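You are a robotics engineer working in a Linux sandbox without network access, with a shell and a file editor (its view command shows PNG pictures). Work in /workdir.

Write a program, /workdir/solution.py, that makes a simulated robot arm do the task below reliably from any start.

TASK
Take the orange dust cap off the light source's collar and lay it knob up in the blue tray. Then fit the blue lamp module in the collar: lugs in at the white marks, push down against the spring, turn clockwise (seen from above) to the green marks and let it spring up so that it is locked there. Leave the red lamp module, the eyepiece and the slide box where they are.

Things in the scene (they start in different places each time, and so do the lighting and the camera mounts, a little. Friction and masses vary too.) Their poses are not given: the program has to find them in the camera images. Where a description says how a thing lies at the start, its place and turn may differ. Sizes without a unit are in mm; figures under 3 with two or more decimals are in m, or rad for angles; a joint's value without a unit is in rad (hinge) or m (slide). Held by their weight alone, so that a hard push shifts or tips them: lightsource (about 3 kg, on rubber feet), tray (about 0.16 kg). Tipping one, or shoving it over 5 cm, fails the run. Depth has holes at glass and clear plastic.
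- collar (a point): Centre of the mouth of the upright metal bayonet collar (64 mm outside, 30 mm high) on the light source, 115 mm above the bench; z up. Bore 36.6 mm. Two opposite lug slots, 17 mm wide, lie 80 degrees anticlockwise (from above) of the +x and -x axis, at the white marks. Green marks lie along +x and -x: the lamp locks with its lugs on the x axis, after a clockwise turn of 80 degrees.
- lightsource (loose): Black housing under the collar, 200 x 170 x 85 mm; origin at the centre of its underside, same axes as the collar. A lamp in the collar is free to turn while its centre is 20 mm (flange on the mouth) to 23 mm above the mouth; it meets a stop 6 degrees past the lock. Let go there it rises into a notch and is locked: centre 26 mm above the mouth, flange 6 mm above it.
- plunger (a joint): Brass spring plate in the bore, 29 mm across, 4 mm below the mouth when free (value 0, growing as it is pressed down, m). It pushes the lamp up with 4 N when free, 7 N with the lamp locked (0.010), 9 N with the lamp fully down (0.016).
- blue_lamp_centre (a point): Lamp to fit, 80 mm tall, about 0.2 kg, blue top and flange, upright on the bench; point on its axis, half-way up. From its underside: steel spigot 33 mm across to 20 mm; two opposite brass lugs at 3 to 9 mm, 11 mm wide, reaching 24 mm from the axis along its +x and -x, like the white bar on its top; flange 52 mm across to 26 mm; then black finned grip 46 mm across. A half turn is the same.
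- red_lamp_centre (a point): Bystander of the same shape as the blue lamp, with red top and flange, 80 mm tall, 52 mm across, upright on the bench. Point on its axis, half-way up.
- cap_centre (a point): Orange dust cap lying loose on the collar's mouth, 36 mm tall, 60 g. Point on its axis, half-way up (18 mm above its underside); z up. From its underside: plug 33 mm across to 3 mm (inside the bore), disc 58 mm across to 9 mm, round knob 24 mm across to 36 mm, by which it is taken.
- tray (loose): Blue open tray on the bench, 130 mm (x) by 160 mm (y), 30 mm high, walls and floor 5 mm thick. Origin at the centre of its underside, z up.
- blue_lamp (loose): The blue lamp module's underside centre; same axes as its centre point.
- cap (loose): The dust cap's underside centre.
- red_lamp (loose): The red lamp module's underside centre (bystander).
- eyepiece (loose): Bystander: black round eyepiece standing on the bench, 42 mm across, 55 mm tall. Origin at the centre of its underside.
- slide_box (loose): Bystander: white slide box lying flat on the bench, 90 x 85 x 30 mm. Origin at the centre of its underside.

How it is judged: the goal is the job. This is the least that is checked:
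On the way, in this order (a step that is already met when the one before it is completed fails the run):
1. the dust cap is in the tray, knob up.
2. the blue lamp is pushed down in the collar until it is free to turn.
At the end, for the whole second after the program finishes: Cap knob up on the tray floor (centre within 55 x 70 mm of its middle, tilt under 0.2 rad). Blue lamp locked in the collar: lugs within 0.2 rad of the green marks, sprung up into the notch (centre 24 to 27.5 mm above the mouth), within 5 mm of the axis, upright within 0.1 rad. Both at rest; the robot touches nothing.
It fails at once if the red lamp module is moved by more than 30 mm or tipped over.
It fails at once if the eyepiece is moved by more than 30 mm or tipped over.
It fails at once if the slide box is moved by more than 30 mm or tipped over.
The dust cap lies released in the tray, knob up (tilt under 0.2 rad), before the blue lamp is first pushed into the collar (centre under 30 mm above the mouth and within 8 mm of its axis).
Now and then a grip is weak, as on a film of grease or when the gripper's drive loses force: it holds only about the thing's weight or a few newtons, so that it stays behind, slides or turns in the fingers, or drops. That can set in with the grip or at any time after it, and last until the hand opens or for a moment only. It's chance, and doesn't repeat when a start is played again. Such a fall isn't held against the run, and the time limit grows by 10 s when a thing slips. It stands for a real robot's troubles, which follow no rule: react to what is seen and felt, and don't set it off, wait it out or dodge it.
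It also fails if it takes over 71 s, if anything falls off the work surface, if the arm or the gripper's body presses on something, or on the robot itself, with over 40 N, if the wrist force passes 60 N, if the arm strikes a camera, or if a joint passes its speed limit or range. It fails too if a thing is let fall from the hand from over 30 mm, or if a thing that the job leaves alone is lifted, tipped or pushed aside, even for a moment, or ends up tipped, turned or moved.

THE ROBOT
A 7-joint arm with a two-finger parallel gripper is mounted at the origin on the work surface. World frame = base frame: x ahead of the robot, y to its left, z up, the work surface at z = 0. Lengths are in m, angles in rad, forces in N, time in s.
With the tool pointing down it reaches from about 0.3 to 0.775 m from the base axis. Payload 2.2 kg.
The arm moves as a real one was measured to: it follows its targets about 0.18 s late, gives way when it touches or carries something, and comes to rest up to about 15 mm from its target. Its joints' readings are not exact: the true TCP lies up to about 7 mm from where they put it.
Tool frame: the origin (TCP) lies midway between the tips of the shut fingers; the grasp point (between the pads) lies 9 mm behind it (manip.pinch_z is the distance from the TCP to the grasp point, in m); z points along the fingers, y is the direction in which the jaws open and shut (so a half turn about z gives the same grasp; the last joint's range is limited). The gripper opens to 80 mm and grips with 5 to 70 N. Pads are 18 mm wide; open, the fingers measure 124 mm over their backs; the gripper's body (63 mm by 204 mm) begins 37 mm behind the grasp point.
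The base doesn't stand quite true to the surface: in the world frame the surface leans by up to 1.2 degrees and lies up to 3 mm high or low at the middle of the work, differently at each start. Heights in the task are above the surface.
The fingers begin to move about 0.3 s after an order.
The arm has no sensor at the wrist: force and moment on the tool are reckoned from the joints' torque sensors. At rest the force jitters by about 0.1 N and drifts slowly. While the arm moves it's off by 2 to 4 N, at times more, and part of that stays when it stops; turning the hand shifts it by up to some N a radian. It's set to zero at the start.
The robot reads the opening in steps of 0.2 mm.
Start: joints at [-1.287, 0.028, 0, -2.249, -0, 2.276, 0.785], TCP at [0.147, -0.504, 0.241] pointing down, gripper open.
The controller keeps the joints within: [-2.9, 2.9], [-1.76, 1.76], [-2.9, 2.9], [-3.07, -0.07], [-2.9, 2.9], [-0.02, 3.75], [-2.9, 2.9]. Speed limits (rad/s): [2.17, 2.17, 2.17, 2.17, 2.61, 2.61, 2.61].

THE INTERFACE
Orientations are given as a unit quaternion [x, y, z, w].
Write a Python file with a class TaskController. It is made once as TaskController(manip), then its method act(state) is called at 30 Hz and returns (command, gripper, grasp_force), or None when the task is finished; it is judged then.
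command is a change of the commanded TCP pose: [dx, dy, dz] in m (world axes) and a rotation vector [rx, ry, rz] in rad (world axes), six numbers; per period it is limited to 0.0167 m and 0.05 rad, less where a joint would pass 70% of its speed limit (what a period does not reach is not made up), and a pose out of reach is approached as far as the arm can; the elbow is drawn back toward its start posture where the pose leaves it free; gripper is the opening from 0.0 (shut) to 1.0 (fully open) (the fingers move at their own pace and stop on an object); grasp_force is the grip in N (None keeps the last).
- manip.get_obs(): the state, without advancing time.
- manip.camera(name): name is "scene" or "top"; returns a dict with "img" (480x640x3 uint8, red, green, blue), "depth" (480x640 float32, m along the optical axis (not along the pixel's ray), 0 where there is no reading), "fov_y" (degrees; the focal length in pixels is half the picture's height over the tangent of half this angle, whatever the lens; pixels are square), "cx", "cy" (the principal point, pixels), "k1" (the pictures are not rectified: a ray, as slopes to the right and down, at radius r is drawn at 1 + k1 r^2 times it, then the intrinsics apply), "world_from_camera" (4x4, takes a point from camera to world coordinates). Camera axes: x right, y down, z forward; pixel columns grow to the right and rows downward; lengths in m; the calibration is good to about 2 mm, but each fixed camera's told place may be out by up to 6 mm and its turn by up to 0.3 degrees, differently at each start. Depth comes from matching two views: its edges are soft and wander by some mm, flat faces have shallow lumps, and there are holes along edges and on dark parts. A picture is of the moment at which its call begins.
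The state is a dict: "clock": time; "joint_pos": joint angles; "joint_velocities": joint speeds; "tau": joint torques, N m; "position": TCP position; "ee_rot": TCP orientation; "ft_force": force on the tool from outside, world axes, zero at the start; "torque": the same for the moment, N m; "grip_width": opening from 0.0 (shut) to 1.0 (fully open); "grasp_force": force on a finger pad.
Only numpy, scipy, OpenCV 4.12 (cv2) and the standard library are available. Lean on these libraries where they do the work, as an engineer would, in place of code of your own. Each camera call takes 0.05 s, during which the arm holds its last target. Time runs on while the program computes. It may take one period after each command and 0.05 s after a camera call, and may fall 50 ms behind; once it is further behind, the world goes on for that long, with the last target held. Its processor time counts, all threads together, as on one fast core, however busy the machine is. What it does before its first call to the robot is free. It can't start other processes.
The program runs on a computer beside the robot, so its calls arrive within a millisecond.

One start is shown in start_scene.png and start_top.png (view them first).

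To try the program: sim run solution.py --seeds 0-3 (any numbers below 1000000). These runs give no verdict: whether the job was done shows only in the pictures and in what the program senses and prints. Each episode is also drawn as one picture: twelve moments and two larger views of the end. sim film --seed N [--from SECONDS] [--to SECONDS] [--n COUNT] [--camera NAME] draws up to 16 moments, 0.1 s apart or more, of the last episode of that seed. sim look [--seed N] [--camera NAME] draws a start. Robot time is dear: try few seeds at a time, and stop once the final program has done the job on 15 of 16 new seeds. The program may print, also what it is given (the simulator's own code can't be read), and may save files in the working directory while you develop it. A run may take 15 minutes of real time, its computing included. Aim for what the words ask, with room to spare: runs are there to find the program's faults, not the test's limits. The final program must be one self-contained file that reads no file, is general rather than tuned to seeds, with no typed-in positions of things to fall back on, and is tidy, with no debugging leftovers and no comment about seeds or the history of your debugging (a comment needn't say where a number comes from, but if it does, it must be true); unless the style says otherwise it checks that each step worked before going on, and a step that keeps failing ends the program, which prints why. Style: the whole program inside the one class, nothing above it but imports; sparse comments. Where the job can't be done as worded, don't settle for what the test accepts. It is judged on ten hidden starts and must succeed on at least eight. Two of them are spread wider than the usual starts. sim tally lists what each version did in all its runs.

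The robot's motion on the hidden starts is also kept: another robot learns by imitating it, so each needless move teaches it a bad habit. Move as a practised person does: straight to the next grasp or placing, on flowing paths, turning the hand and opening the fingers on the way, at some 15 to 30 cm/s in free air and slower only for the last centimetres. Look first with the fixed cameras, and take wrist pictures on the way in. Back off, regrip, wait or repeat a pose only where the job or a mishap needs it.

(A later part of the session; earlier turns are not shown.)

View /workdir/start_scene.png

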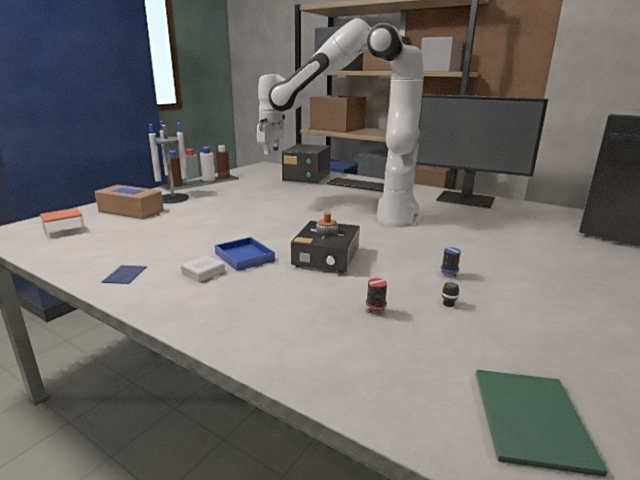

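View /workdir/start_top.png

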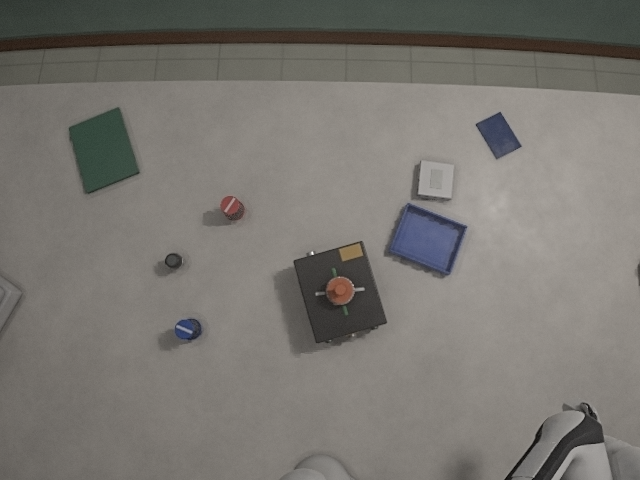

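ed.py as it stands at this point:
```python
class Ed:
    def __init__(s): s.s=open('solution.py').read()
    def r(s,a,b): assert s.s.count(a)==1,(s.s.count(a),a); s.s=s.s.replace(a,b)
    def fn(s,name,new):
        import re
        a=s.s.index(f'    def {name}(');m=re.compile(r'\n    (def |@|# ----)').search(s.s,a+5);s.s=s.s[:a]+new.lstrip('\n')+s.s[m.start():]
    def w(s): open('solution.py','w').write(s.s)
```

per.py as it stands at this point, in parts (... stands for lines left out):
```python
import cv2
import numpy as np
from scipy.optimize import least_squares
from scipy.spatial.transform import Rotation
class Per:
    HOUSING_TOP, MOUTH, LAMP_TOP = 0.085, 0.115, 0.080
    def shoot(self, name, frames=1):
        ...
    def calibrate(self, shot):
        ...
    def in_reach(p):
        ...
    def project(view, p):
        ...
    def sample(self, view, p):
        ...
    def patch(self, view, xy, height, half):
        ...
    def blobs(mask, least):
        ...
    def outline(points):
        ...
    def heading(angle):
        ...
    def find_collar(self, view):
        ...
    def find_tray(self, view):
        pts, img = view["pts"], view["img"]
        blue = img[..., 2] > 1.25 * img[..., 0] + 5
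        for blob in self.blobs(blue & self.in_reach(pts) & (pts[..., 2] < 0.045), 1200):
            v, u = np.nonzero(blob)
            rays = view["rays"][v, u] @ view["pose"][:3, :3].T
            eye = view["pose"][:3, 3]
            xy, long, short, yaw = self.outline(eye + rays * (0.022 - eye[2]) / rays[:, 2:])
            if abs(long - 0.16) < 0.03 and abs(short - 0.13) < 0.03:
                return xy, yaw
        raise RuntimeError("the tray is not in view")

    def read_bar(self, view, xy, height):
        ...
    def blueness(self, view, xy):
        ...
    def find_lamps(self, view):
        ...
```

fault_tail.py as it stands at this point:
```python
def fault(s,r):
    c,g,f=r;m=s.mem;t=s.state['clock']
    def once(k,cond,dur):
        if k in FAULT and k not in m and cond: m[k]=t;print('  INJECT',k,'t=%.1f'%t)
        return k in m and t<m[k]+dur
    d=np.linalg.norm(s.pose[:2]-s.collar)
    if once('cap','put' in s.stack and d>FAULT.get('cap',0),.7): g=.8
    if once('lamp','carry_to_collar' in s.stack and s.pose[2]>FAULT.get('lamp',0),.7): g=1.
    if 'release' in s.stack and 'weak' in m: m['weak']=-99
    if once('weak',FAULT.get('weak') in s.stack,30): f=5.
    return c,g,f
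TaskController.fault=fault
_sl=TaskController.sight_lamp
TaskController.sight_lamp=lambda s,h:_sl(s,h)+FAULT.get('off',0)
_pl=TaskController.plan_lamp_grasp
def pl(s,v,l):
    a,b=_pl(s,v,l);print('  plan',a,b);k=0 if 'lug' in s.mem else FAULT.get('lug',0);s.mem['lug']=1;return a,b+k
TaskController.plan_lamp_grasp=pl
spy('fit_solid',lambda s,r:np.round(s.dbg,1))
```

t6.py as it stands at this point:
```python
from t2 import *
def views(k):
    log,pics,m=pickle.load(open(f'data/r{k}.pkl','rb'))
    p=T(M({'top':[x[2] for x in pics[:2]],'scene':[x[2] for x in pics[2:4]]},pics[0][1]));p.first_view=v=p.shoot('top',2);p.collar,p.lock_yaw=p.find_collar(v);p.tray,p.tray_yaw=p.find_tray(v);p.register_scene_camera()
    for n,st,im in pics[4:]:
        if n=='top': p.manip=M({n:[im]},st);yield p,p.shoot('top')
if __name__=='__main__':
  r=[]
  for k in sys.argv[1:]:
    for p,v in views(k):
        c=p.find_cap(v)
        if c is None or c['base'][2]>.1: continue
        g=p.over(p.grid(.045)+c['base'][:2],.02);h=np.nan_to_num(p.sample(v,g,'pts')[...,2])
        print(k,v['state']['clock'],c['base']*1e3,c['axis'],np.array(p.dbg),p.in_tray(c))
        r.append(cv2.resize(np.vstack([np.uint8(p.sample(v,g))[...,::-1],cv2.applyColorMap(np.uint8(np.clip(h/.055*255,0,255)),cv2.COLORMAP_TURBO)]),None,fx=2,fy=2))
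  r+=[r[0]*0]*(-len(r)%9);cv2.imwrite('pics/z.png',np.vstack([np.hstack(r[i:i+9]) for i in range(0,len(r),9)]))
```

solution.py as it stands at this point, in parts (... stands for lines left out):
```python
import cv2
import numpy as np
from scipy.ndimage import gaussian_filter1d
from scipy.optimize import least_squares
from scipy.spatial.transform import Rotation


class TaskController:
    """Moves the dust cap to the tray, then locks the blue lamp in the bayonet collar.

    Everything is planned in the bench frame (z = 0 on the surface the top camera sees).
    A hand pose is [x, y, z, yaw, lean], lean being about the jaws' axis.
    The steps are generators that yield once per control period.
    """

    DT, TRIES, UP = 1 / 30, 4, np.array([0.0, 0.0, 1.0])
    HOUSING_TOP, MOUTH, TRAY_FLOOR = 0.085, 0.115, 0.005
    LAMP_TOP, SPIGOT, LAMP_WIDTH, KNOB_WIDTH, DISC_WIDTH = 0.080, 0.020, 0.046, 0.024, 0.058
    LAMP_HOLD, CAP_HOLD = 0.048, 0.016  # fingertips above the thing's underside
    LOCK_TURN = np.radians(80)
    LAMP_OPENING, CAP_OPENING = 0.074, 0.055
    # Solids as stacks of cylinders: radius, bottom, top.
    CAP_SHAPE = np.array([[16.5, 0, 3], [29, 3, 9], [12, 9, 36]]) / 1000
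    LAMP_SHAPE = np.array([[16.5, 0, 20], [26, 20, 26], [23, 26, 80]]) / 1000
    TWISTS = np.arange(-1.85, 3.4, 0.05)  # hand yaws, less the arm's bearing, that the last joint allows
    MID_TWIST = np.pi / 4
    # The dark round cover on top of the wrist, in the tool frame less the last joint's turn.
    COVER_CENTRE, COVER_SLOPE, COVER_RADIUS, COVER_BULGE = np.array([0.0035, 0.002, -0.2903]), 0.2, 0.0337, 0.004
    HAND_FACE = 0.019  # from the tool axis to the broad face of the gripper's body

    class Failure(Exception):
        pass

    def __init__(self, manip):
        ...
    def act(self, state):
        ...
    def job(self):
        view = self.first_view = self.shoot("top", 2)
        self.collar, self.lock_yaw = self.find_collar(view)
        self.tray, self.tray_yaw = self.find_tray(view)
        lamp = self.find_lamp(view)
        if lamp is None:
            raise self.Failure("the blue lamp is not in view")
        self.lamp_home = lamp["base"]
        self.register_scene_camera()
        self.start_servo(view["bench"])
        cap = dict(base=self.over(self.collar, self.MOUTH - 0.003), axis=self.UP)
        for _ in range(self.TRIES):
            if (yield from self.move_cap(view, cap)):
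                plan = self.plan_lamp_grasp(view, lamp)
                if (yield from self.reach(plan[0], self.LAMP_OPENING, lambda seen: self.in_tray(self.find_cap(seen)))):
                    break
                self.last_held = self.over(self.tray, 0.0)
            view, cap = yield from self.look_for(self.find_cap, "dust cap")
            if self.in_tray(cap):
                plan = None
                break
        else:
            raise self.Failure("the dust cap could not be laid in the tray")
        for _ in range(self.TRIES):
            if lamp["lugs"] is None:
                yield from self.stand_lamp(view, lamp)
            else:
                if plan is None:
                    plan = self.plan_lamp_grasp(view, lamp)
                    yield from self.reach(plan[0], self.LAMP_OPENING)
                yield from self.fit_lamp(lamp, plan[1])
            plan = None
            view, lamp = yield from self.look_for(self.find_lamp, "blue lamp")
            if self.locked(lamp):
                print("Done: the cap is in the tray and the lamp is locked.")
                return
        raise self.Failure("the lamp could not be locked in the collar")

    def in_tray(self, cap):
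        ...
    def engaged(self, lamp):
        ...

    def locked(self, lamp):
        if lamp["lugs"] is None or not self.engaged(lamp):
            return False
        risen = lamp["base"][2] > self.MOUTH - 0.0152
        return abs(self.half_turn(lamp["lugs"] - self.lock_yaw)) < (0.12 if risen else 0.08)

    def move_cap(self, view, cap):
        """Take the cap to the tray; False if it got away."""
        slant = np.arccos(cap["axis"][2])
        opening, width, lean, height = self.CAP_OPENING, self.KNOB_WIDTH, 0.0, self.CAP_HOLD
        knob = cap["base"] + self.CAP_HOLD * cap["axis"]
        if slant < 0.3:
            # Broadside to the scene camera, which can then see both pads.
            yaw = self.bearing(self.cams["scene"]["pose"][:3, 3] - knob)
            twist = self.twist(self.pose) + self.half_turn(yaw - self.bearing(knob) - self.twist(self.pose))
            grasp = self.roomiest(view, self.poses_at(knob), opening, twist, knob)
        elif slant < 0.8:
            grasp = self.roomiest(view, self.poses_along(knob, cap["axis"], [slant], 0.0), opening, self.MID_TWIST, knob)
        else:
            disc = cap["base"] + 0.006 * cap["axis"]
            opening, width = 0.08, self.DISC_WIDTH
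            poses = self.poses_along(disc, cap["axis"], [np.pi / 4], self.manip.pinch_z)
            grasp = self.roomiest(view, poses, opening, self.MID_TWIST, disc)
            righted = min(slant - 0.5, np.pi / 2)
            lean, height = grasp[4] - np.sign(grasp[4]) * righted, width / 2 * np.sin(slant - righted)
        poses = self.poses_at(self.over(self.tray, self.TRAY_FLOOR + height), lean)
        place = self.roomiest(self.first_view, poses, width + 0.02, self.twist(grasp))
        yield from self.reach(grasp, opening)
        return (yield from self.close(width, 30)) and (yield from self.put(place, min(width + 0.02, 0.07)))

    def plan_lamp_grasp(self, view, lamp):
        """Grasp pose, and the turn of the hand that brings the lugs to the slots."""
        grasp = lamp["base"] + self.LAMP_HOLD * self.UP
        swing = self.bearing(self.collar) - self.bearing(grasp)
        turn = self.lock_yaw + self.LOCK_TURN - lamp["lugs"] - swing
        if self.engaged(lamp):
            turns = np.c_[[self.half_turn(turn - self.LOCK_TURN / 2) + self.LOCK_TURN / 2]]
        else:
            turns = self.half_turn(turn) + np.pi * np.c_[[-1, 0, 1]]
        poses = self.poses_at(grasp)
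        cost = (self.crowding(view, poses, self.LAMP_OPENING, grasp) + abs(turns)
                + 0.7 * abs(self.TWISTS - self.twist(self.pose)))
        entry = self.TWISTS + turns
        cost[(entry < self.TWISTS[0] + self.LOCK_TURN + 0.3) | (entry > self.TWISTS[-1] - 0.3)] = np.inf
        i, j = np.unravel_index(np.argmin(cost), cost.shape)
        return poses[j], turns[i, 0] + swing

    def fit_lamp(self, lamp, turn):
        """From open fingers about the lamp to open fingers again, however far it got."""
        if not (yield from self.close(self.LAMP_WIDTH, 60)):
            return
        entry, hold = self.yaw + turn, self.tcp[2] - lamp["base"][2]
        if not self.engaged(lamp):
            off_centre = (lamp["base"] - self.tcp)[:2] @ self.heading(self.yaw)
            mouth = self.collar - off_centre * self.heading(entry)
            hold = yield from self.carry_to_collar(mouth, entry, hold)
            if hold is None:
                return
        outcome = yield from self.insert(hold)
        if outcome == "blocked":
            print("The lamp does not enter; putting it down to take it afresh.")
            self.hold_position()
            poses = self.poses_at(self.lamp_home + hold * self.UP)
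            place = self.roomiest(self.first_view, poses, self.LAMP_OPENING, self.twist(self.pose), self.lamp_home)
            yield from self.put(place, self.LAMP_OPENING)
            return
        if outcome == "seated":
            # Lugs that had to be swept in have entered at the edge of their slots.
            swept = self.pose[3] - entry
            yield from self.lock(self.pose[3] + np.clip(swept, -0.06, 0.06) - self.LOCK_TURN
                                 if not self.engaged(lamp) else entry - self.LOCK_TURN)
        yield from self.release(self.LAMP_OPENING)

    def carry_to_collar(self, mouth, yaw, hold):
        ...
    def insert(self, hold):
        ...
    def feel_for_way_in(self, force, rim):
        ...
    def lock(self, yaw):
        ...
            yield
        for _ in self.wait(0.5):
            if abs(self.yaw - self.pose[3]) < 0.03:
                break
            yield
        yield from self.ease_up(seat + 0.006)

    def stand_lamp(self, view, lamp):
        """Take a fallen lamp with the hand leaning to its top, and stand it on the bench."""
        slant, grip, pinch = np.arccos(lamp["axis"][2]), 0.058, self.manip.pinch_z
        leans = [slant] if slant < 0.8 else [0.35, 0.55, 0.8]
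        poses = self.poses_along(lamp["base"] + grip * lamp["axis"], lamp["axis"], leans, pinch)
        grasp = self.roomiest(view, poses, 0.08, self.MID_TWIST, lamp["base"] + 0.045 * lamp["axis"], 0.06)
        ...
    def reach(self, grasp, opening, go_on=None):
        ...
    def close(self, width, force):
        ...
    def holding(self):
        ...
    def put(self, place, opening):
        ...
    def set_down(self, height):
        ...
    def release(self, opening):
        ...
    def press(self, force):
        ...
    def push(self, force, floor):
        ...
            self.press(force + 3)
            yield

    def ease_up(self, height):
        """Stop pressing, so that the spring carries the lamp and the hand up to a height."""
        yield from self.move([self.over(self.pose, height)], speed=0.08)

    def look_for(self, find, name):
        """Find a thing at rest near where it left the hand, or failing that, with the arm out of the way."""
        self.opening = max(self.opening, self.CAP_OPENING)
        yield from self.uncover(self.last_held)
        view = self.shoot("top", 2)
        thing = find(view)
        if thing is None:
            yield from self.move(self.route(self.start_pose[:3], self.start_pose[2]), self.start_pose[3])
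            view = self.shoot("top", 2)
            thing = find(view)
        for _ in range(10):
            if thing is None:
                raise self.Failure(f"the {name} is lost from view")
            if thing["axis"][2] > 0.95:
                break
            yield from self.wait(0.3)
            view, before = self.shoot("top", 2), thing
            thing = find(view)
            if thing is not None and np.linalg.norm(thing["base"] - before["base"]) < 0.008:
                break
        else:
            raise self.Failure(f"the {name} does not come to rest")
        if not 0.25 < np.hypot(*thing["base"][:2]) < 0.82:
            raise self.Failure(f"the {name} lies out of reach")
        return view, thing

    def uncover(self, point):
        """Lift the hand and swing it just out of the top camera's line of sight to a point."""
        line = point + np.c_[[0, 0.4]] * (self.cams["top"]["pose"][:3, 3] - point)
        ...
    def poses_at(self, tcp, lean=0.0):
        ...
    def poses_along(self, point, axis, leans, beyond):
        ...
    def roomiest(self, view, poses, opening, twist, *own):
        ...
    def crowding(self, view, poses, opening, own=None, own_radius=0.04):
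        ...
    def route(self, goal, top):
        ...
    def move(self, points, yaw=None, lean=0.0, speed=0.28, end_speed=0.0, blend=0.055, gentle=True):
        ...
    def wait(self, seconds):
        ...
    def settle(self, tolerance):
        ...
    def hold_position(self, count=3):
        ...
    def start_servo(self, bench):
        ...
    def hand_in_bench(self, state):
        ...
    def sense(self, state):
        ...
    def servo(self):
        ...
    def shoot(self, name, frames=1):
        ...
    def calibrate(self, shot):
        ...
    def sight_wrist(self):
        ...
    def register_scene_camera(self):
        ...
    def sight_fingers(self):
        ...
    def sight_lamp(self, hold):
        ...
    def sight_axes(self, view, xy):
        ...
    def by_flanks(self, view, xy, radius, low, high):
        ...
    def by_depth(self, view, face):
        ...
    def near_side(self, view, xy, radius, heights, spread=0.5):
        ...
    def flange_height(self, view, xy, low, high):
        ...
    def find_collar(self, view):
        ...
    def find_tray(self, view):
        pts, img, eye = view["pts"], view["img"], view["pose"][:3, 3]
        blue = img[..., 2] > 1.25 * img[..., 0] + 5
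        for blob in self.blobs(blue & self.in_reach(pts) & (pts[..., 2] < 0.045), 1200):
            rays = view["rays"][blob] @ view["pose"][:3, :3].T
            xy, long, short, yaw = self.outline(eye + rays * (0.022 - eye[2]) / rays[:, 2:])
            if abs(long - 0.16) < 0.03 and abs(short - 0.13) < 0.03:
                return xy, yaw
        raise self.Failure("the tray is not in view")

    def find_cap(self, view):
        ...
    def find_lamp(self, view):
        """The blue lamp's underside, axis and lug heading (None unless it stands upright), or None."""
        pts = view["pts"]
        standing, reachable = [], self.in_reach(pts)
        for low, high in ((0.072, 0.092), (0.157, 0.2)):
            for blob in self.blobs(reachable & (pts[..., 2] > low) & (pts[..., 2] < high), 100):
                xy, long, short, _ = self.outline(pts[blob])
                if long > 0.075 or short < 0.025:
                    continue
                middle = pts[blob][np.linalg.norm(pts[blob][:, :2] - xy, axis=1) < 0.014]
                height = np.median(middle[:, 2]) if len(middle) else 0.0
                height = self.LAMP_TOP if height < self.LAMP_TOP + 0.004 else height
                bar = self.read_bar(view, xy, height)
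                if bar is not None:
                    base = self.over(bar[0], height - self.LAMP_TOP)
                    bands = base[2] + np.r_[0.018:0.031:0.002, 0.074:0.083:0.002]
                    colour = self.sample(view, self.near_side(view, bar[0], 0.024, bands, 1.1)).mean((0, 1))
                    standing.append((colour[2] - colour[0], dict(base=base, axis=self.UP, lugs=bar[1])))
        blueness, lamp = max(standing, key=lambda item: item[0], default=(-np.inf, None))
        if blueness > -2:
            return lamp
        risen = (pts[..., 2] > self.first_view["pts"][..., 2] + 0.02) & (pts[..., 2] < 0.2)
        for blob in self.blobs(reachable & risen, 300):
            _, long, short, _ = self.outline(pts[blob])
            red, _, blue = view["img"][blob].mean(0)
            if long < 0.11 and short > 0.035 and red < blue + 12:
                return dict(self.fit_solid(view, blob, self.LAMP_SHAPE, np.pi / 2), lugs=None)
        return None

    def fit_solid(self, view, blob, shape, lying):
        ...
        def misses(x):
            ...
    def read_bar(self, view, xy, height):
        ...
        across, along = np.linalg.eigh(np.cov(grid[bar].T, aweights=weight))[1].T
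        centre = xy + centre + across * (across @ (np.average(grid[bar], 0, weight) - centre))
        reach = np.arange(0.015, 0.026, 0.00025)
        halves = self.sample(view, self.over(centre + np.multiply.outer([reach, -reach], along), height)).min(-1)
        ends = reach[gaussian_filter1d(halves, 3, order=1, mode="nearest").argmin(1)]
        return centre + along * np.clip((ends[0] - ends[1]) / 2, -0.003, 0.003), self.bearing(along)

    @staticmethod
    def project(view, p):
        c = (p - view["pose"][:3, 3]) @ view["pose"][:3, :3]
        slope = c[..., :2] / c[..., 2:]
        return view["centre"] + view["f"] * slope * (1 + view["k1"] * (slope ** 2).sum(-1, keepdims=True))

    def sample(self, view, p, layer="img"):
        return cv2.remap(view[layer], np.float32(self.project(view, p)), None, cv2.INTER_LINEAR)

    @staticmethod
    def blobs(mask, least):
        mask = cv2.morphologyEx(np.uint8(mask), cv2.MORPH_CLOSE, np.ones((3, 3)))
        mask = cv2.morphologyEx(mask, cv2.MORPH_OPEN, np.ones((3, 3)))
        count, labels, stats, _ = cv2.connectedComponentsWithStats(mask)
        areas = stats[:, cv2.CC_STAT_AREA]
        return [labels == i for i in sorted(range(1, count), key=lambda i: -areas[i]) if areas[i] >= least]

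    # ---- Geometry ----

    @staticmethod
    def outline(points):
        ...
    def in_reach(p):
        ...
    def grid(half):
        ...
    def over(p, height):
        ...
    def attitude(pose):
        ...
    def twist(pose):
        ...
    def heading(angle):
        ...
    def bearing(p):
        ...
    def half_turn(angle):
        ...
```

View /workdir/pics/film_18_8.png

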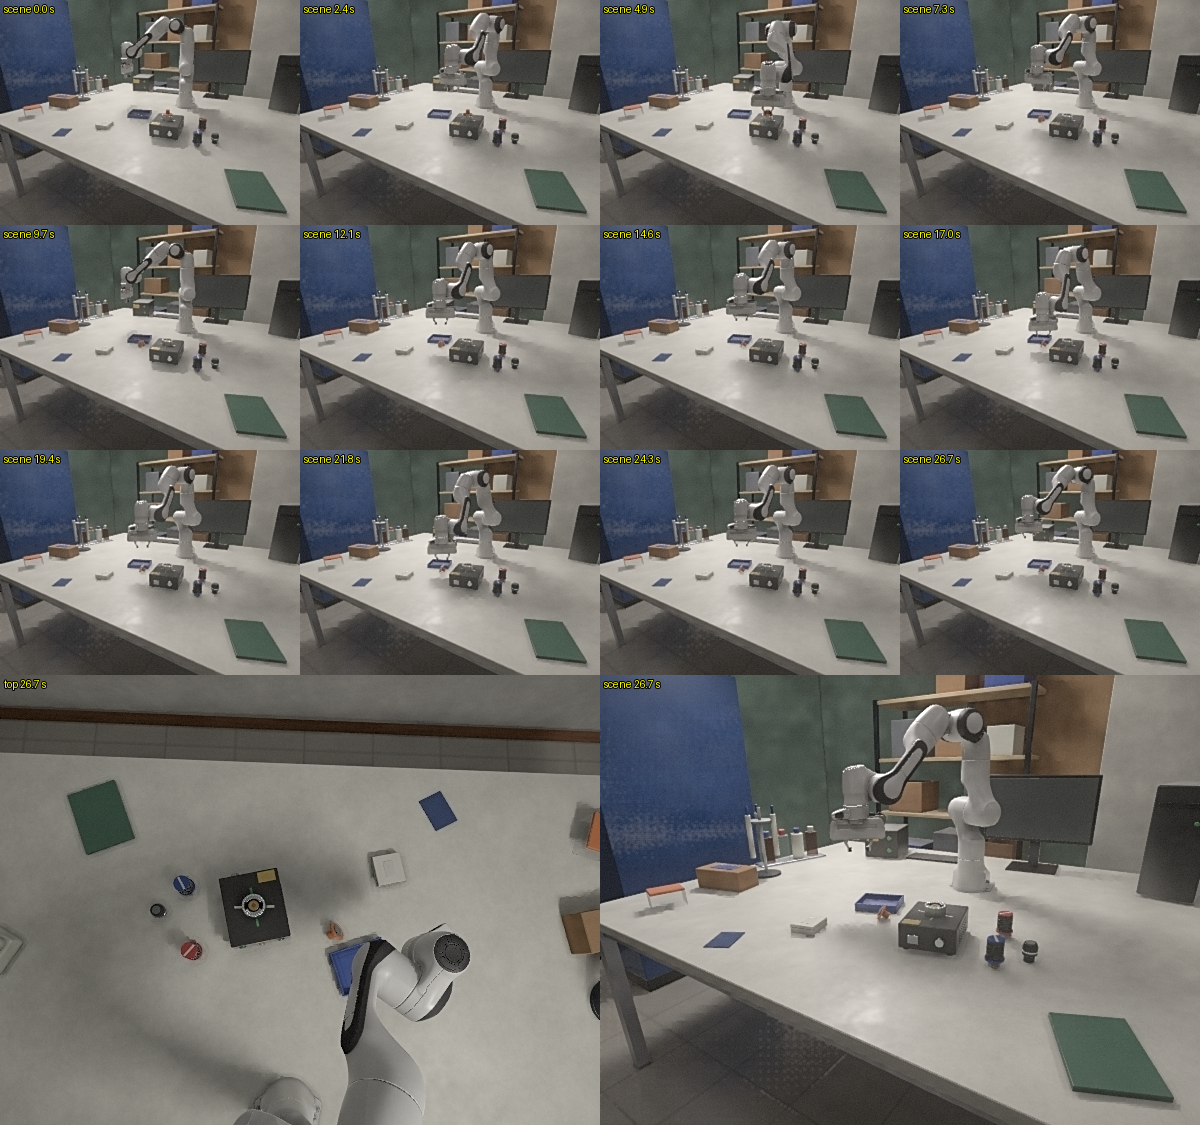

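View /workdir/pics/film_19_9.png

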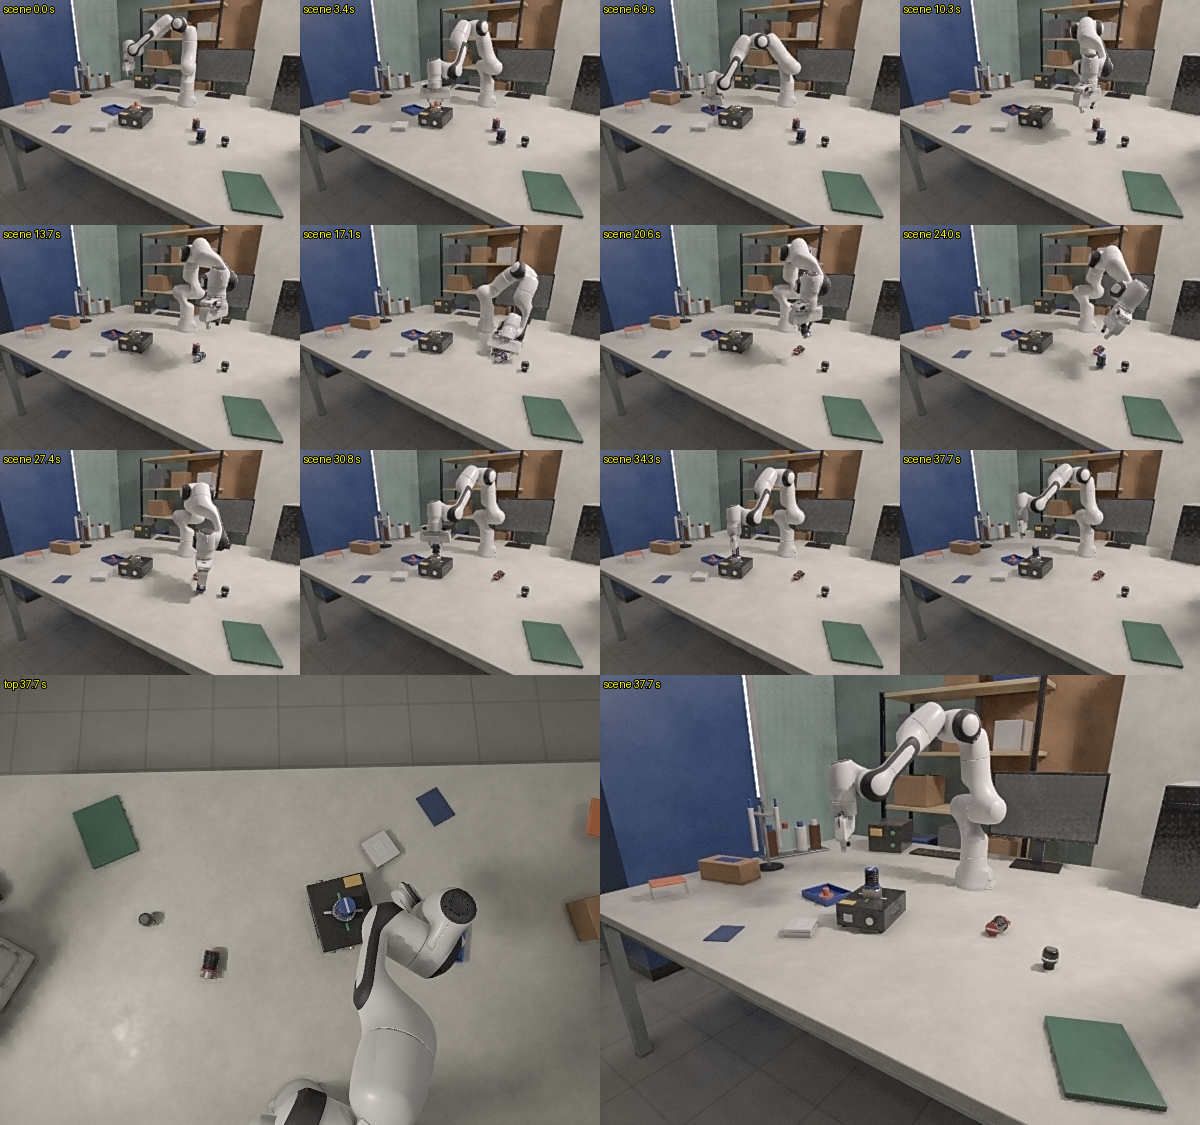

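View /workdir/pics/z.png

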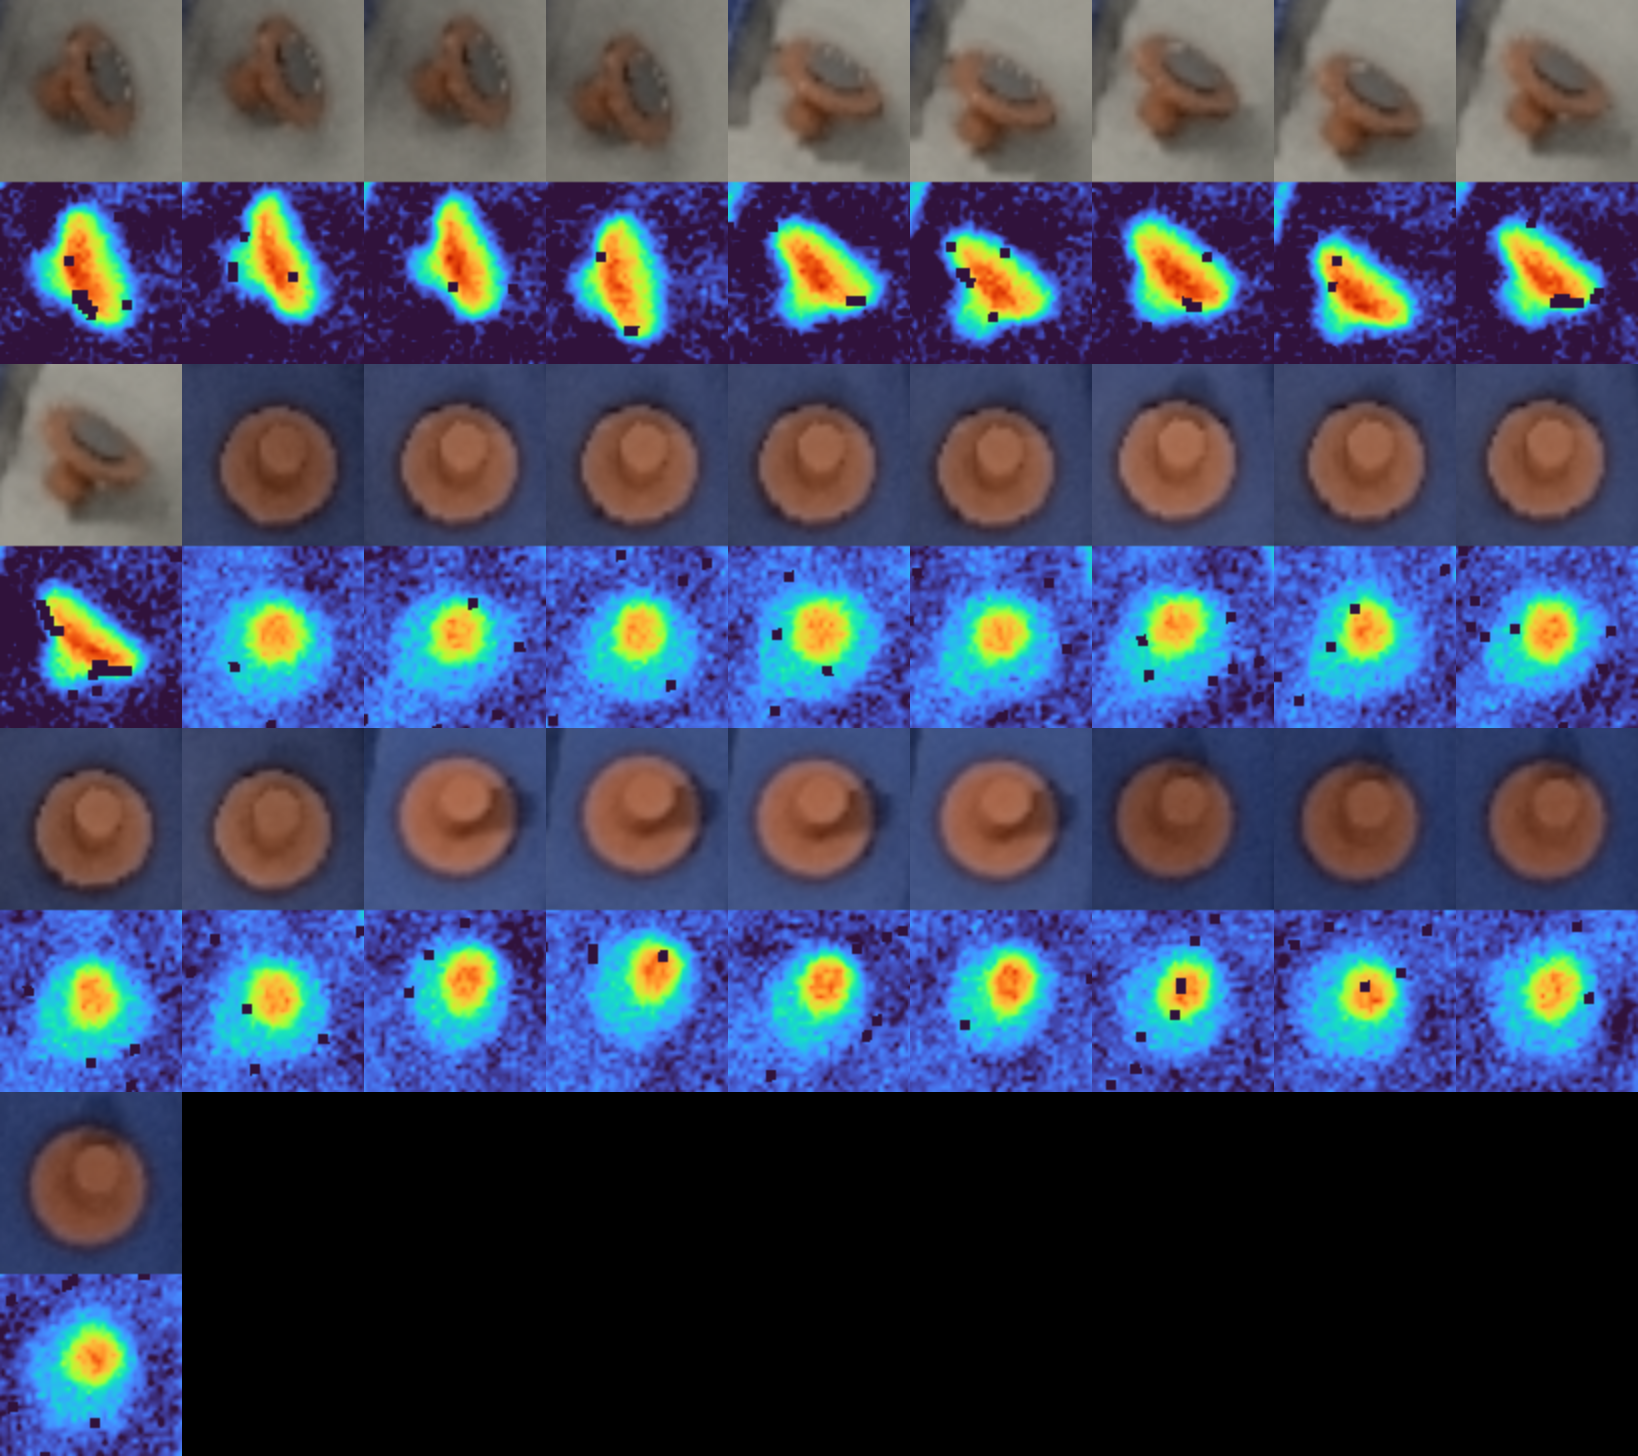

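```bash
cd /workdir; python3 - <<'E'
from ed import Ed
e=Ed()
e.r('import least_squares','import differential_evolution, least_squares')
e.r('from scipy.spatial.transform','from scipy.spatial import KDTree\nfrom scipy.spatial.transform')
e.r('1 / 30, 4,','1 / 30, 5,')
e.r('view = self.first_view = self.shoot("top", 2)','view = self.fixtures = self.shoot("top", 2)')
e.r('        self.lamp_home = lamp["base"]\n','        self.fixtures = self.without_cap_and_lamp(view, lamp)\n')
e.fn('move_cap','''
    def move_cap(self, view, cap):
        """Take the cap toward the tray; True if it was let go there."""
        slant = np.arccos(cap["axis"][2])
        opening, width, lean, height = self.CAP_OPENING, self.KNOB_WIDTH, 0.0, self.CAP_HOLD
        knob, disc = cap["base"] + np.outer([self.CAP_HOLD, 0.006], cap["axis"])
        if slant < 0.25:
            # Broadside to the scene camera, which can then see both pads.
            yaw = self.bearing(self.cams["scene"]["pose"][:3, 3] - knob)
            twist = self.twist(self.pose) + self.half_turn(yaw - self.bearing(knob) - self.twist(self.pose))
            grasp = self.roomiest(self.poses_at(knob), opening, twist)
        elif slant < 0.8:
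            grasp = self.roomiest(self.poses_along(knob, cap["axis"], [slant], 0.0), opening)
        else:
            opening, width = 0.08, self.DISC_WIDTH
            grasp = self.roomiest(self.poses_along(disc, cap["axis"], [np.pi / 4], self.manip.pinch_z), opening)
            if self.crowding(grasp[None], opening)[0] > self.TOO_CROWDED:
                yield from self.bring_into_open(disc, cap["axis"], width)
                return False
            righted = min(slant - 0.5, np.pi / 2)
            lean, height = grasp[4] - np.sign(grasp[4]) * righted, width / 2 * np.sin(slant - righted)
        poses = self.poses_at(self.over(self.tray, self.TRAY_FLOOR + height), lean)
        place = self.roomiest(poses, width + 0.02, self.twist(grasp))
        yield from self.reach(grasp, opening)
        return (yield from self.close(width, 30)) and (yield from self.put(place, min(width + 0.02, 0.07)))
''')
e.r('def move_cap(self, view, cap)','def move_cap(self, cap)');e.r('self.move_cap(view, cap)','self.move_cap(cap)')
e.s=e.s.replace('plan_lamp_grasp(self, view, lamp)','plan_lamp_grasp(self, lamp)').replace('plan_lamp_grasp(view, lamp)','plan_lamp_grasp(lamp)').replace('self.stand_lamp(view, lamp)','self.stand_lamp(lamp)')
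e.r('view, cap = yield','cap = yield');e.r('view, lamp = yield','lamp = yield')
e.r('self.crowding(view, poses, self.LAMP_OPENING, grasp)','self.crowding(poses, self.LAMP_OPENING)')
e.r('''self.poses_at(self.lamp_home + hold * self.UP)
            place = self.roomiest(self.first_view, poses, self.LAMP_OPENING, self.twist(self.pose), self.lamp_home)
            yield from self.put(place, self.LAMP_OPENING)''','''self.poses_at(self.over(self.open_spot(self.tcp), hold))
            yield from self.put(self.roomiest(poses, self.LAMP_OPENING), self.LAMP_OPENING)''')
e.fn('stand_lamp','''
    def stand_lamp(self, lamp):
        """Take a fallen lamp with the hand leaning to its top, and stand it on the bench."""
        slant, height, pinch = np.arccos(lamp["axis"][2]), 0.058, self.manip.pinch_z
        grip = lamp["base"] + height * lamp["axis"]
        grasp = self.roomiest(self.poses_along(grip, lamp["axis"], [min(slant, 0.8)], pinch), 0.08)
        if self.crowding(grasp[None], 0.08)[0] > self.TOO_CROWDED:
            yield from self.bring_into_open(grip - 0.01 * lamp["axis"], lamp["axis"], self.LAMP_WIDTH)
            return
        lean = grasp[4] - np.sign(grasp[4]) * slant
        poses = self.poses_at(self.over(self.open_spot(grip), height - pinch * np.cos(lean)), lean)
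        yield from self.reach(grasp, 0.08)
        if (yield from self.close(self.LAMP_WIDTH, 60)):
            yield from self.put(self.roomiest(poses, self.LAMP_OPENING, self.twist(grasp)), self.LAMP_OPENING)

    def bring_into_open(self, point, axis, width):
        """Lift a fallen thing from straight above and lay it where the hand has room to lean."""
        grasp = self.roomiest(self.poses_along(point, axis, [0.0], self.manip.pinch_z), width + 0.02)
        spot = self.open_spot(point)
        yield from self.reach(grasp, width + 0.02)
        if (yield from self.close(width, 50)):
            yield from self.put(np.r_[spot, 0.017, self.bearing(spot) + np.pi / 2, 0.0], width + 0.02)
''')
e.fn('look_for','''
    def look_for(self, find, name):
        """Find a thing at rest near where it left the hand, or failing that, with the arm out of the way."""
        self.opening = max(self.opening, self.CAP_OPENING)
        yield from self.uncover(self.last_held)
        thing = find(self.shoot("top", 2))
        if thing is None:
            yield from self.move(self.route(self.start_pose[:3], self.pose[2]), self.start_pose[3], gentle=False)
            thing = find(self.shoot("top", 2))
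        for _ in range(10):
            if thing is None:
                raise self.Failure(f"the {name} is lost from view")
            if thing["axis"][2] > 0.95:
                break
            yield from self.wait(0.2)
            thing, before = find(self.shoot("top", 2)), thing
            if thing is not None and np.linalg.norm(thing["base"] - before["base"]) < 0.008:
                break
        else:
            raise self.Failure(f"the {name} does not come to rest")
        if not 0.25 < np.hypot(*thing["base"][:2]) < 0.82:
            raise self.Failure(f"the {name} lies out of reach")
        return thing
''')
e.fn('roomiest','''
    def open_spot(self, near):
        """A place on the bench near a point, well within reach and well away from everything."""
        spots = np.array([radius * self.heading(angle) for radius in np.arange(0.4, 0.63, 0.02)
                          for angle in np.arange(-1.2, 1.2, 0.04)])
        room = KDTree(self.obstacles()[:, :2]).query(spots)[0]
        return spots[np.argmax(np.minimum(room, 0.14) - 0.15 * np.linalg.norm(spots - near[:2], axis=1))]

    def obstacles(self):
        p = self.fixtures["pts"][::2, ::2].reshape(-1, 3)
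        return p[(p[:, 2] > 0.015) & (p[:, 2] < 0.13)]

    def roomiest(self, poses, opening, twist=MID_TWIST):
        return poses[np.argmin(self.crowding(poses, opening) + abs(self.twist(poses.T) - twist))]
''')
e.fn('crowding','''
    def crowding(self, poses, opening):
        """Cost of each hand pose for bringing fingers, body or wrist near other things, or for straining the arm."""
        leaning, p = poses[0, 4] != 0, self.obstacles()
        p = p[np.linalg.norm(p[:, :2] - poses[0, :2], axis=1) < (0.25 if leaning else 0.14)]
        if leaning:
            p = np.vstack([p, p * [1, 1, 0.5]])
        frames = self.attitude(poses).as_matrix()
        x, y, z = np.moveaxis((p - poses[:, None, :3]) @ frames, -1, 0)
        gap = np.full(len(poses), 0.02)
        for half_x, half_y, behind in ((0.012, opening / 2 + 0.022, 0.0), (0.032, 0.102, 0.046), (0.07, 0.07, 0.12)):
            distance = np.maximum(np.maximum(abs(x) - half_x, abs(y) - half_y), 1.3 * (z + behind))
            gap = np.minimum(gap, distance.min(1, initial=1))
        wrist_radius = np.linalg.norm((poses[:, :3] - 0.22 * frames[..., 2])[:, :2], axis=1)
        strain = (60 * np.maximum(abs(wrist_radius - 0.52) - 0.18, 0)
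                  + 10 * np.maximum(abs(self.twist(poses.T) - self.MID_TWIST) - 2, 0))
        return 200 * (0.02 - gap) + leaning * strain
''')
e.r('    MID_TWIST = np.pi / 4\n','    MID_TWIST, TOO_CROWDED = np.pi / 4, 2.4\n')
e.fn('find_cap','''
    def without_cap_and_lamp(self, view, lamp):
        """The first view, less the two things that get moved."""
        pts = view["pts"].copy()
        for xy, radius, level in ((lamp["base"][:2], 0.038, 0.0), (self.collar, 0.05, self.MOUTH)):
            near = (pts[..., 0] - xy[0]) ** 2 + (pts[..., 1] - xy[1]) ** 2 < radius ** 2
            pts[near, 2] = np.minimum(pts[near, 2], level)
        # Soft depth edges trail from the lamp's top down to the bench behind it.
        rim = lamp["base"] + self.over(0.034 * self.heading(np.arange(12) * np.pi / 6).T, self.LAMP_TOP - 0.01)
        trail = cv2.fillConvexPoly(np.zeros(pts.shape[:2], np.uint8), np.int32(self.project(view, rim).round()), 1)
        pts[trail > 0, 2] = 0.0
        return dict(view, pts=pts)

    def find_cap(self, view):
        """The cap's underside and axis, however it lies, or None."""
        hue, saturation, value = cv2.split(cv2.cvtColor(view["img"], cv2.COLOR_RGB2HSV))
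        orange = (hue > 7) & (hue < 28) & (saturation > 0.3) & (value > 45)
        for blob in self.blobs(orange & self.in_reach(view["pts"]), 130):
            _, long, _, _ = self.outline(view["pts"][blob])
            if not 0.04 < long < 0.085:
                continue
            disc = np.nanpercentile(view["pts"][blob][:, 2], 30)
            xy, long, short, _ = self.outline(self.on_level(view, blob, disc))
            base = self.over(xy, disc - 0.009)
            solid = blob.sum() > 0.9 * cv2.contourArea(cv2.convexHull(cv2.findNonZero(np.uint8(blob))))
            rests = abs(base[2] - [0.0, self.TRAY_FLOOR, self.HOUSING_TOP, self.MOUTH - 0.003]).min() < 0.005
            if solid and rests and short > 0.05:
                return dict(base=base, axis=self.UP)
            return self.fit_solid(view, blob, self.CAP_SHAPE, [orange, ~orange, ~orange, orange], np.pi)
        return None
''')
e.r('''            rays = view["rays"][blob] @ view["pose"][:3, :3].T
            xy, long, short, yaw = self.outline(eye + rays * (0.022 - eye[2]) / rays[:, 2:])''','''            xy, long, short, yaw = self.outline(self.on_level(view, blob, 0.022))''')
e.r('pts, img, eye = view["pts"], view["img"], view["pose"][:3, 3]','pts, img = view["pts"], view["img"]')
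e.r('''    def sample(self''','''    @staticmethod
    def on_level(view, mask, height):
        rays, eye = view["rays"][mask] @ view["pose"][:3, :3].T, view["pose"][:3, 3]
        return eye + rays * (height - eye[2]) / rays[:, 2:]

    def sample(self''')
e.r('self.first_view["pts"]','self.fixtures["pts"]')
e.r('''                return dict(self.fit_solid(view, blob, self.LAMP_SHAPE, np.pi / 2), lugs=None)''','''                level = 0.55 * np.median(view["img"][reachable][:, 0])
                dark = view["img"][..., 0] < level
                newly_dark = 0.6 * (dark & (self.fixtures["img"][..., 0] > level))
                misfits = [0.3 * dark, ~dark, ~dark, newly_dark]
                return dict(self.fit_solid(view, blob, self.LAMP_SHAPE, misfits, 1.9), lugs=None)''')
e.fn('fit_solid','''
    def fit_solid(self, view, blob, shape, misfits, max_slant):
        """Pose of a stack of cylinders whose ray-cast picture best matches the colours and depths about a blob.

        misfits: per pixel, how badly the colour suits each cylinder and, last, the background.
        """
        window = cv2.dilate(np.uint8(blob), np.ones((13, 13))) > 0
        rays = view["rays"][window] @ view["pose"][:3, :3].T
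        rays /= np.linalg.norm(rays, axis=1, keepdims=True)
        middle = np.nanmean(view["pts"][blob], 0) - 0.012 * self.UP
        starts, rays = np.float32(self.on_level(view, window, middle[2]) - middle), np.float32(rays)
        heights = view["pts"][window][:, 2]
        misfits = np.float32([misfit[window] for misfit in misfits])
        empty = misfits[-1] + np.nan_to_num(np.clip((heights - self.fixtures["pts"][window][:, 2]) / 0.03, 0, 0.7))
        heights, half = np.float32(heights - middle[2]), shape.max() / 2

        def direction(x):
            return np.array([np.sin(x[3]) * np.cos(x[4]), np.sin(x[3]) * np.sin(x[4]), np.cos(x[3])])

        def cost(x):
            centre, axis = np.float32(x[:3]), np.float32(direction(x))
            along, slope = starts @ axis - (centre * axis).sum(0), rays @ axis + 1e-6
            a = np.maximum(1 - slope ** 2, 1e-6)
            b = (starts * rays).sum(1)[:, None] - rays @ centre - along * slope
            c = (starts ** 2).sum(1)[:, None] - 2 * starts @ centre + (centre ** 2).sum(0) - along ** 2
            nearest, total = np.full_like(a, np.inf), np.broadcast_to(empty[:, None], a.shape)
            for (radius, low, high), misfit in zip(np.float32(shape - [0, half, half]), misfits):
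                root = np.sqrt(np.maximum(b * b - a * (c - radius ** 2), 0))
                ends = (low - along) / slope, (high - along) / slope
                enter = np.maximum((-b - root) / a, np.minimum(*ends))
                hit = (enter < np.minimum((root - b) / a, np.maximum(*ends))) & (enter < nearest)
                off = np.fmax(np.minimum(abs(enter * rays[:, 2:] - heights[:, None]) / 0.03, 0.7), 0)
                nearest, total = np.where(hit, enter, nearest), np.where(hit, misfit[:, None] + off, total)
            return total.mean(0)

        bounds = [(-0.02, 0.02)] * 3 + [(0, max_slant), (-4, 4)]
        x = differential_evolution(cost, bounds, strategy="randtobest1bin", popsize=14, maxiter=45, tol=0, polish=False,
                                   vectorized=True, updating="deferred", rng=0).x
        return dict(base=middle + x[:3] - half * direction(x), axis=direction(x))
''')
e.w()
s=open('fault_tail.py').read().replace('s,v,l','s,l').replace("spy('fit_solid',lambda s,r:np.round(s.dbg,1))\n","");open('fault_tail.py','w').write(s)
s=open('t6.py').read().replace('p.first_view=v=p.shoot(\'top\',2);','p.fixtures=v=p.shoot(\'top\',2);').replace(';p.register_scene',';p.fixtures=p.without_cap_and_lamp(v,p.find_lamp(v));p.register_scene');open('t6.py','w').write(s)
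E
cat > t7.py <<'E'
from t6 import *
import time
for k in sys.argv[1:]:
    for p,v in views(k):
        t=time.process_time();c=p.find_cap(v);l=p.find_lamp(v)
        print(k,'%.1f'%v['state']['clock'],c and (c['base']*1e3,c['axis']),p.in_tray(c),'|',l and (l['base']*1e3,l['axis']),'%.2f'%(time.process_time()-t))
E
OMP_NUM_THREADS=1 python3 t7.py capdrop8 lampdrop9 363349 357985 347240 368243 | sed 's/array//g'
```

```text
capdrop8 2.9 None False | (([608.04, 319.31,   0.  ]), ([0., 0., 1.])) 0.03
capdrop8 7.0 (([ 495.48, -127.9 ,   24.38]), ([-0.87,  0.2 , -0.45])) False | (([608.05, 319.33,   0.  ]), ([0., 0., 1.])) 0.14
capdrop8 7.1 (([ 495.52, -128.11,   20.46]), ([-0.86,  0.23, -0.45])) False | (([607.93, 319.25,   0.  ]), ([0., 0., 1.])) 0.14
capdrop8 9.5 (([ 496.  , -128.68,   23.36]), ([-0.85,  0.26, -0.47])) False | (([608.16, 319.31,   0.  ]), ([0., 0., 1.])) 0.14
capdrop8 9.6 (([ 496.02, -130.38,   22.23]), ([-0.84,  0.3 , -0.44])) False | (([608.08, 319.26,   0.  ]), ([0., 0., 1.])) 0.15
capdrop8 9.9 (([ 495.07, -129.99,   22.88]), ([-0.82,  0.28, -0.5 ])) False | (([608.14, 319.32,   0.  ]), ([0., 0., 1.])) 0.14
capdrop8 9.9 (([ 494.98, -128.04,   24.29]), ([-0.81,  0.21, -0.55])) False | (([608.16, 319.31,   0.  ]), ([0., 0., 1.])) 0.15
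capdrop8 12.1 None False | (([608.2 , 319.37,   0.  ]), ([0., 0., 1.])) 0.03
capdrop8 15.6 (([ 481.57, -124.45,   25.2 ]), ([-0.47,  0.72, -0.51])) False | (([608.12, 319.32,   0.  ]), ([0., 0., 1.])) 0.15
capdrop8 15.6 (([ 481.87, -125.13,   25.4 ]), ([-0.47,  0.74, -0.47])) False | (([607.97, 319.28,   0.  ]), ([0., 0., 1.])) 0.14
capdrop8 16.5 None False | (([608.14, 319.32,   0.  ]), ([0., 0., 1.])) 0.03
capdrop8 20.4 (([ 486.08, -131.09,   25.21]), ([-0.49,  0.71, -0.5 ])) False | (([608.08, 319.31,   0.  ]), ([0., 0., 1.])) 0.14
capdrop8 20.5 (([ 486.67, -130.78,   23.21]), ([-0.51,  0.68, -0.52])) False | (([608.03, 319.3 ,   0.  ]), ([0., 0., 1.])) 0.14
capdrop8 21.4 None False | (([607.99, 319.25,   0.  ]), ([0., 0., 1.])) 0.03
capdrop8 25.3 (([ 489.73, -135.43,   23.78]), ([-0.48,  0.72, -0.5 ])) False | (([608.  , 319.29,   0.  ]), ([0., 0., 1.])) 0.14
capdrop8 25.3 (([ 490.83, -135.72,   22.03]), ([-0.51,  0.72, -0.47])) False | (([608.02, 319.29,   0.  ]), ([0., 0., 1.])) 0.14
lampdrop9 2.3 (([ 542.31, -130.11,  110.31]), ([ 0.06, -0.08,  0.99])) False | (([574.18, 331.93,   0.  ]), ([0., 0., 1.])) 0.16
lampdrop9 10.5 (([ 471.06, -409.33,    5.16]), ([0., 0., 1.])) True | None 0.01
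lampdrop9 14.2 (([ 469.97, -410.02,    1.74]), ([ 0.09, -0.2 ,  0.98])) True | (([537.3 , 291.11,  24.92]), ([-0.98,  0.17, -0.07])) 0.28
lampdrop9 14.3 (([ 471.06, -409.35,    5.08]), ([0., 0., 1.])) True | (([537.69, 292.69,  23.42]), ([-0.99,  0.13, -0.01])) 0.18
lampdrop9 14.7 (([ 469.53, -409.26,    3.55]), ([ 0.16, -0.22,  0.96])) True | (([537.8, 292.9,  21.8]), ([-0.99,  0.13, -0.  ])) 0.28
lampdrop9 14.7 (([ 469.82, -409.93,    1.81]), ([ 0.12, -0.26,  0.96])) True | (([537.48, 290.96,  25.45]), ([-0.99,  0.15, -0.07])) 0.29
lampdrop9 16.2 (([ 469.86, -409.55,    3.09]), ([ 0.05, -0.21,  0.98])) True | None 0.12
lampdrop9 24.9 (([ 470.02, -409.56,    2.71]), ([ 0.03, -0.08,  1.  ])) True | (([572.54, 333.84,   0.  ]), ([0., 0., 1.])) 0.15
lampdrop9 25.0 (([ 471.25, -409.64,    4.23]), ([0., 0., 1.])) True | (([572.55, 333.78,   0.  ]), ([0., 0., 1.])) 0.02
lampdrop9 25.8 (([ 470.04, -410.01,    3.22]), ([ 0.08, -0.2 ,  0.98])) True | (([572.62, 334.09,   0.  ]), ([0., 0., 1.])) 0.17
lampdrop9 29.5 (([ 471.09, -409.27,    5.35]), ([0., 0., 1.])) True | None 0.02
lampdrop9 36.2 None False | (([ 542.57, -127.5 ,  101.38]), ([0., 0., 1.])) 0.03
lampdrop9 36.2 None False | (([ 542.33, -127.31,  102.78]), ([0., 0., 1.])) 0.02
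363349 2.9 (([714.25,  -1.36, 108.42]), ([0., 0., 1.])) False | (([552.97, 205.41,   0.  ]), ([0., 0., 1.])) 0.04
363349 11.5 (([ 515.04, -411.54,    2.44]), ([ 0.15, -0.23,  0.96])) True | None 0.15
363349 14.7 (([ 515.35, -414.47,    1.92]), ([ 0.19, -0.19,  0.96])) True | None 0.13
363349 21.8 (([ 515.32, -411.54,    1.45]), ([ 0.19, -0.21,  0.96])) True | (([715.28,  -0.68,  99.49]), ([0., 0., 1.])) 0.15
363349 21.8 (([ 517.55, -411.57,    2.08]), ([ 0.14, -0.26,  0.95])) True | (([714.86,  -0.64, 100.37]), ([0., 0., 1.])) 0.15
357985 2.8 (([558.27, 108.86, 108.5 ]), ([0., 0., 1.])) False | (([535.02, 355.49,   0.  ]), ([0., 0., 1.])) 0.03
357985 11.9 (([ 556.9 , -368.38,    1.66]), ([ 0.12, -0.2 ,  0.97])) True | None 0.14
357985 14.9 (([ 554.84, -368.05,    2.84]), ([ 0.22, -0.2 ,  0.96])) True | None 0.14
357985 21.9 (([ 557.01, -368.42,    1.21]), ([ 0.11, -0.25,  0.96])) True | (([559.54, 111.68,  99.85]), ([0., 0., 1.])) 0.14
357985 21.9 (([ 556.96, -368.11,    2.52]), ([ 0.06, -0.19,  0.98])) True | (([559.51, 111.68,  99.72]), ([0., 0., 1.])) 0.15
347240 2.2 (([561.63, -85.14, 107.99]), ([0., 0., 1.])) False | (([601.91, 342.43,   0.  ]), ([0., 0., 1.])) 0.04
347240 10.5 (([ 554.09, -377.17,    2.28]), ([ 0.16, -0.15,  0.97])) True | None 0.14
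347240 14.2 (([ 554.8 , -375.28,    2.53]), ([ 0.09, -0.21,  0.97])) True | None 0.14
347240 21.0 None False | (([561.76, -82.89, 100.83]), ([0., 0., 1.])) 0.03
347240 21.0 None False | (([561.66, -82.85, 101.37]), ([0., 0., 1.])) 0.03
368243 3.0 (([595.5 , 159.78, 112.22]), ([ 0.15,  0.95, -0.28])) False | (([496.92, 339.56,   0.  ]), ([0., 0., 1.])) 0.14
368243 11.7 (([ 485.86, -338.74,    1.11]), ([ 0.13, -0.29,  0.95])) True | None 0.14
368243 12.7 (([ 486.19, -339.01,    0.49]), ([ 0.07, -0.25,  0.97])) True | None 0.13
368243 12.7 (([ 486.8 , -339.  ,    3.86]), ([0., 0., 1.])) True | None 0.02
368243 12.8 (([ 486.53, -338.44,    5.81]), ([0., 0., 1.])) True | None 0.02
368243 17.0 (([ 486.67, -338.68,    4.92]), ([0., 0., 1.])) True | None 0.02
368243 28.7 (([ 485.98, -338.98,    1.65]), ([ 0.2 , -0.22,  0.95])) True | (([594.19, 165.66, 100.23]), ([0., 0., 1.])) 0.15
368243 28.7 (([ 486.05, -338.47,    1.12]), ([ 0.13, -0.33,  0.94])) True | (([593.9 , 165.46, 101.64]), ([0., 0., 1.])) 0.14
```

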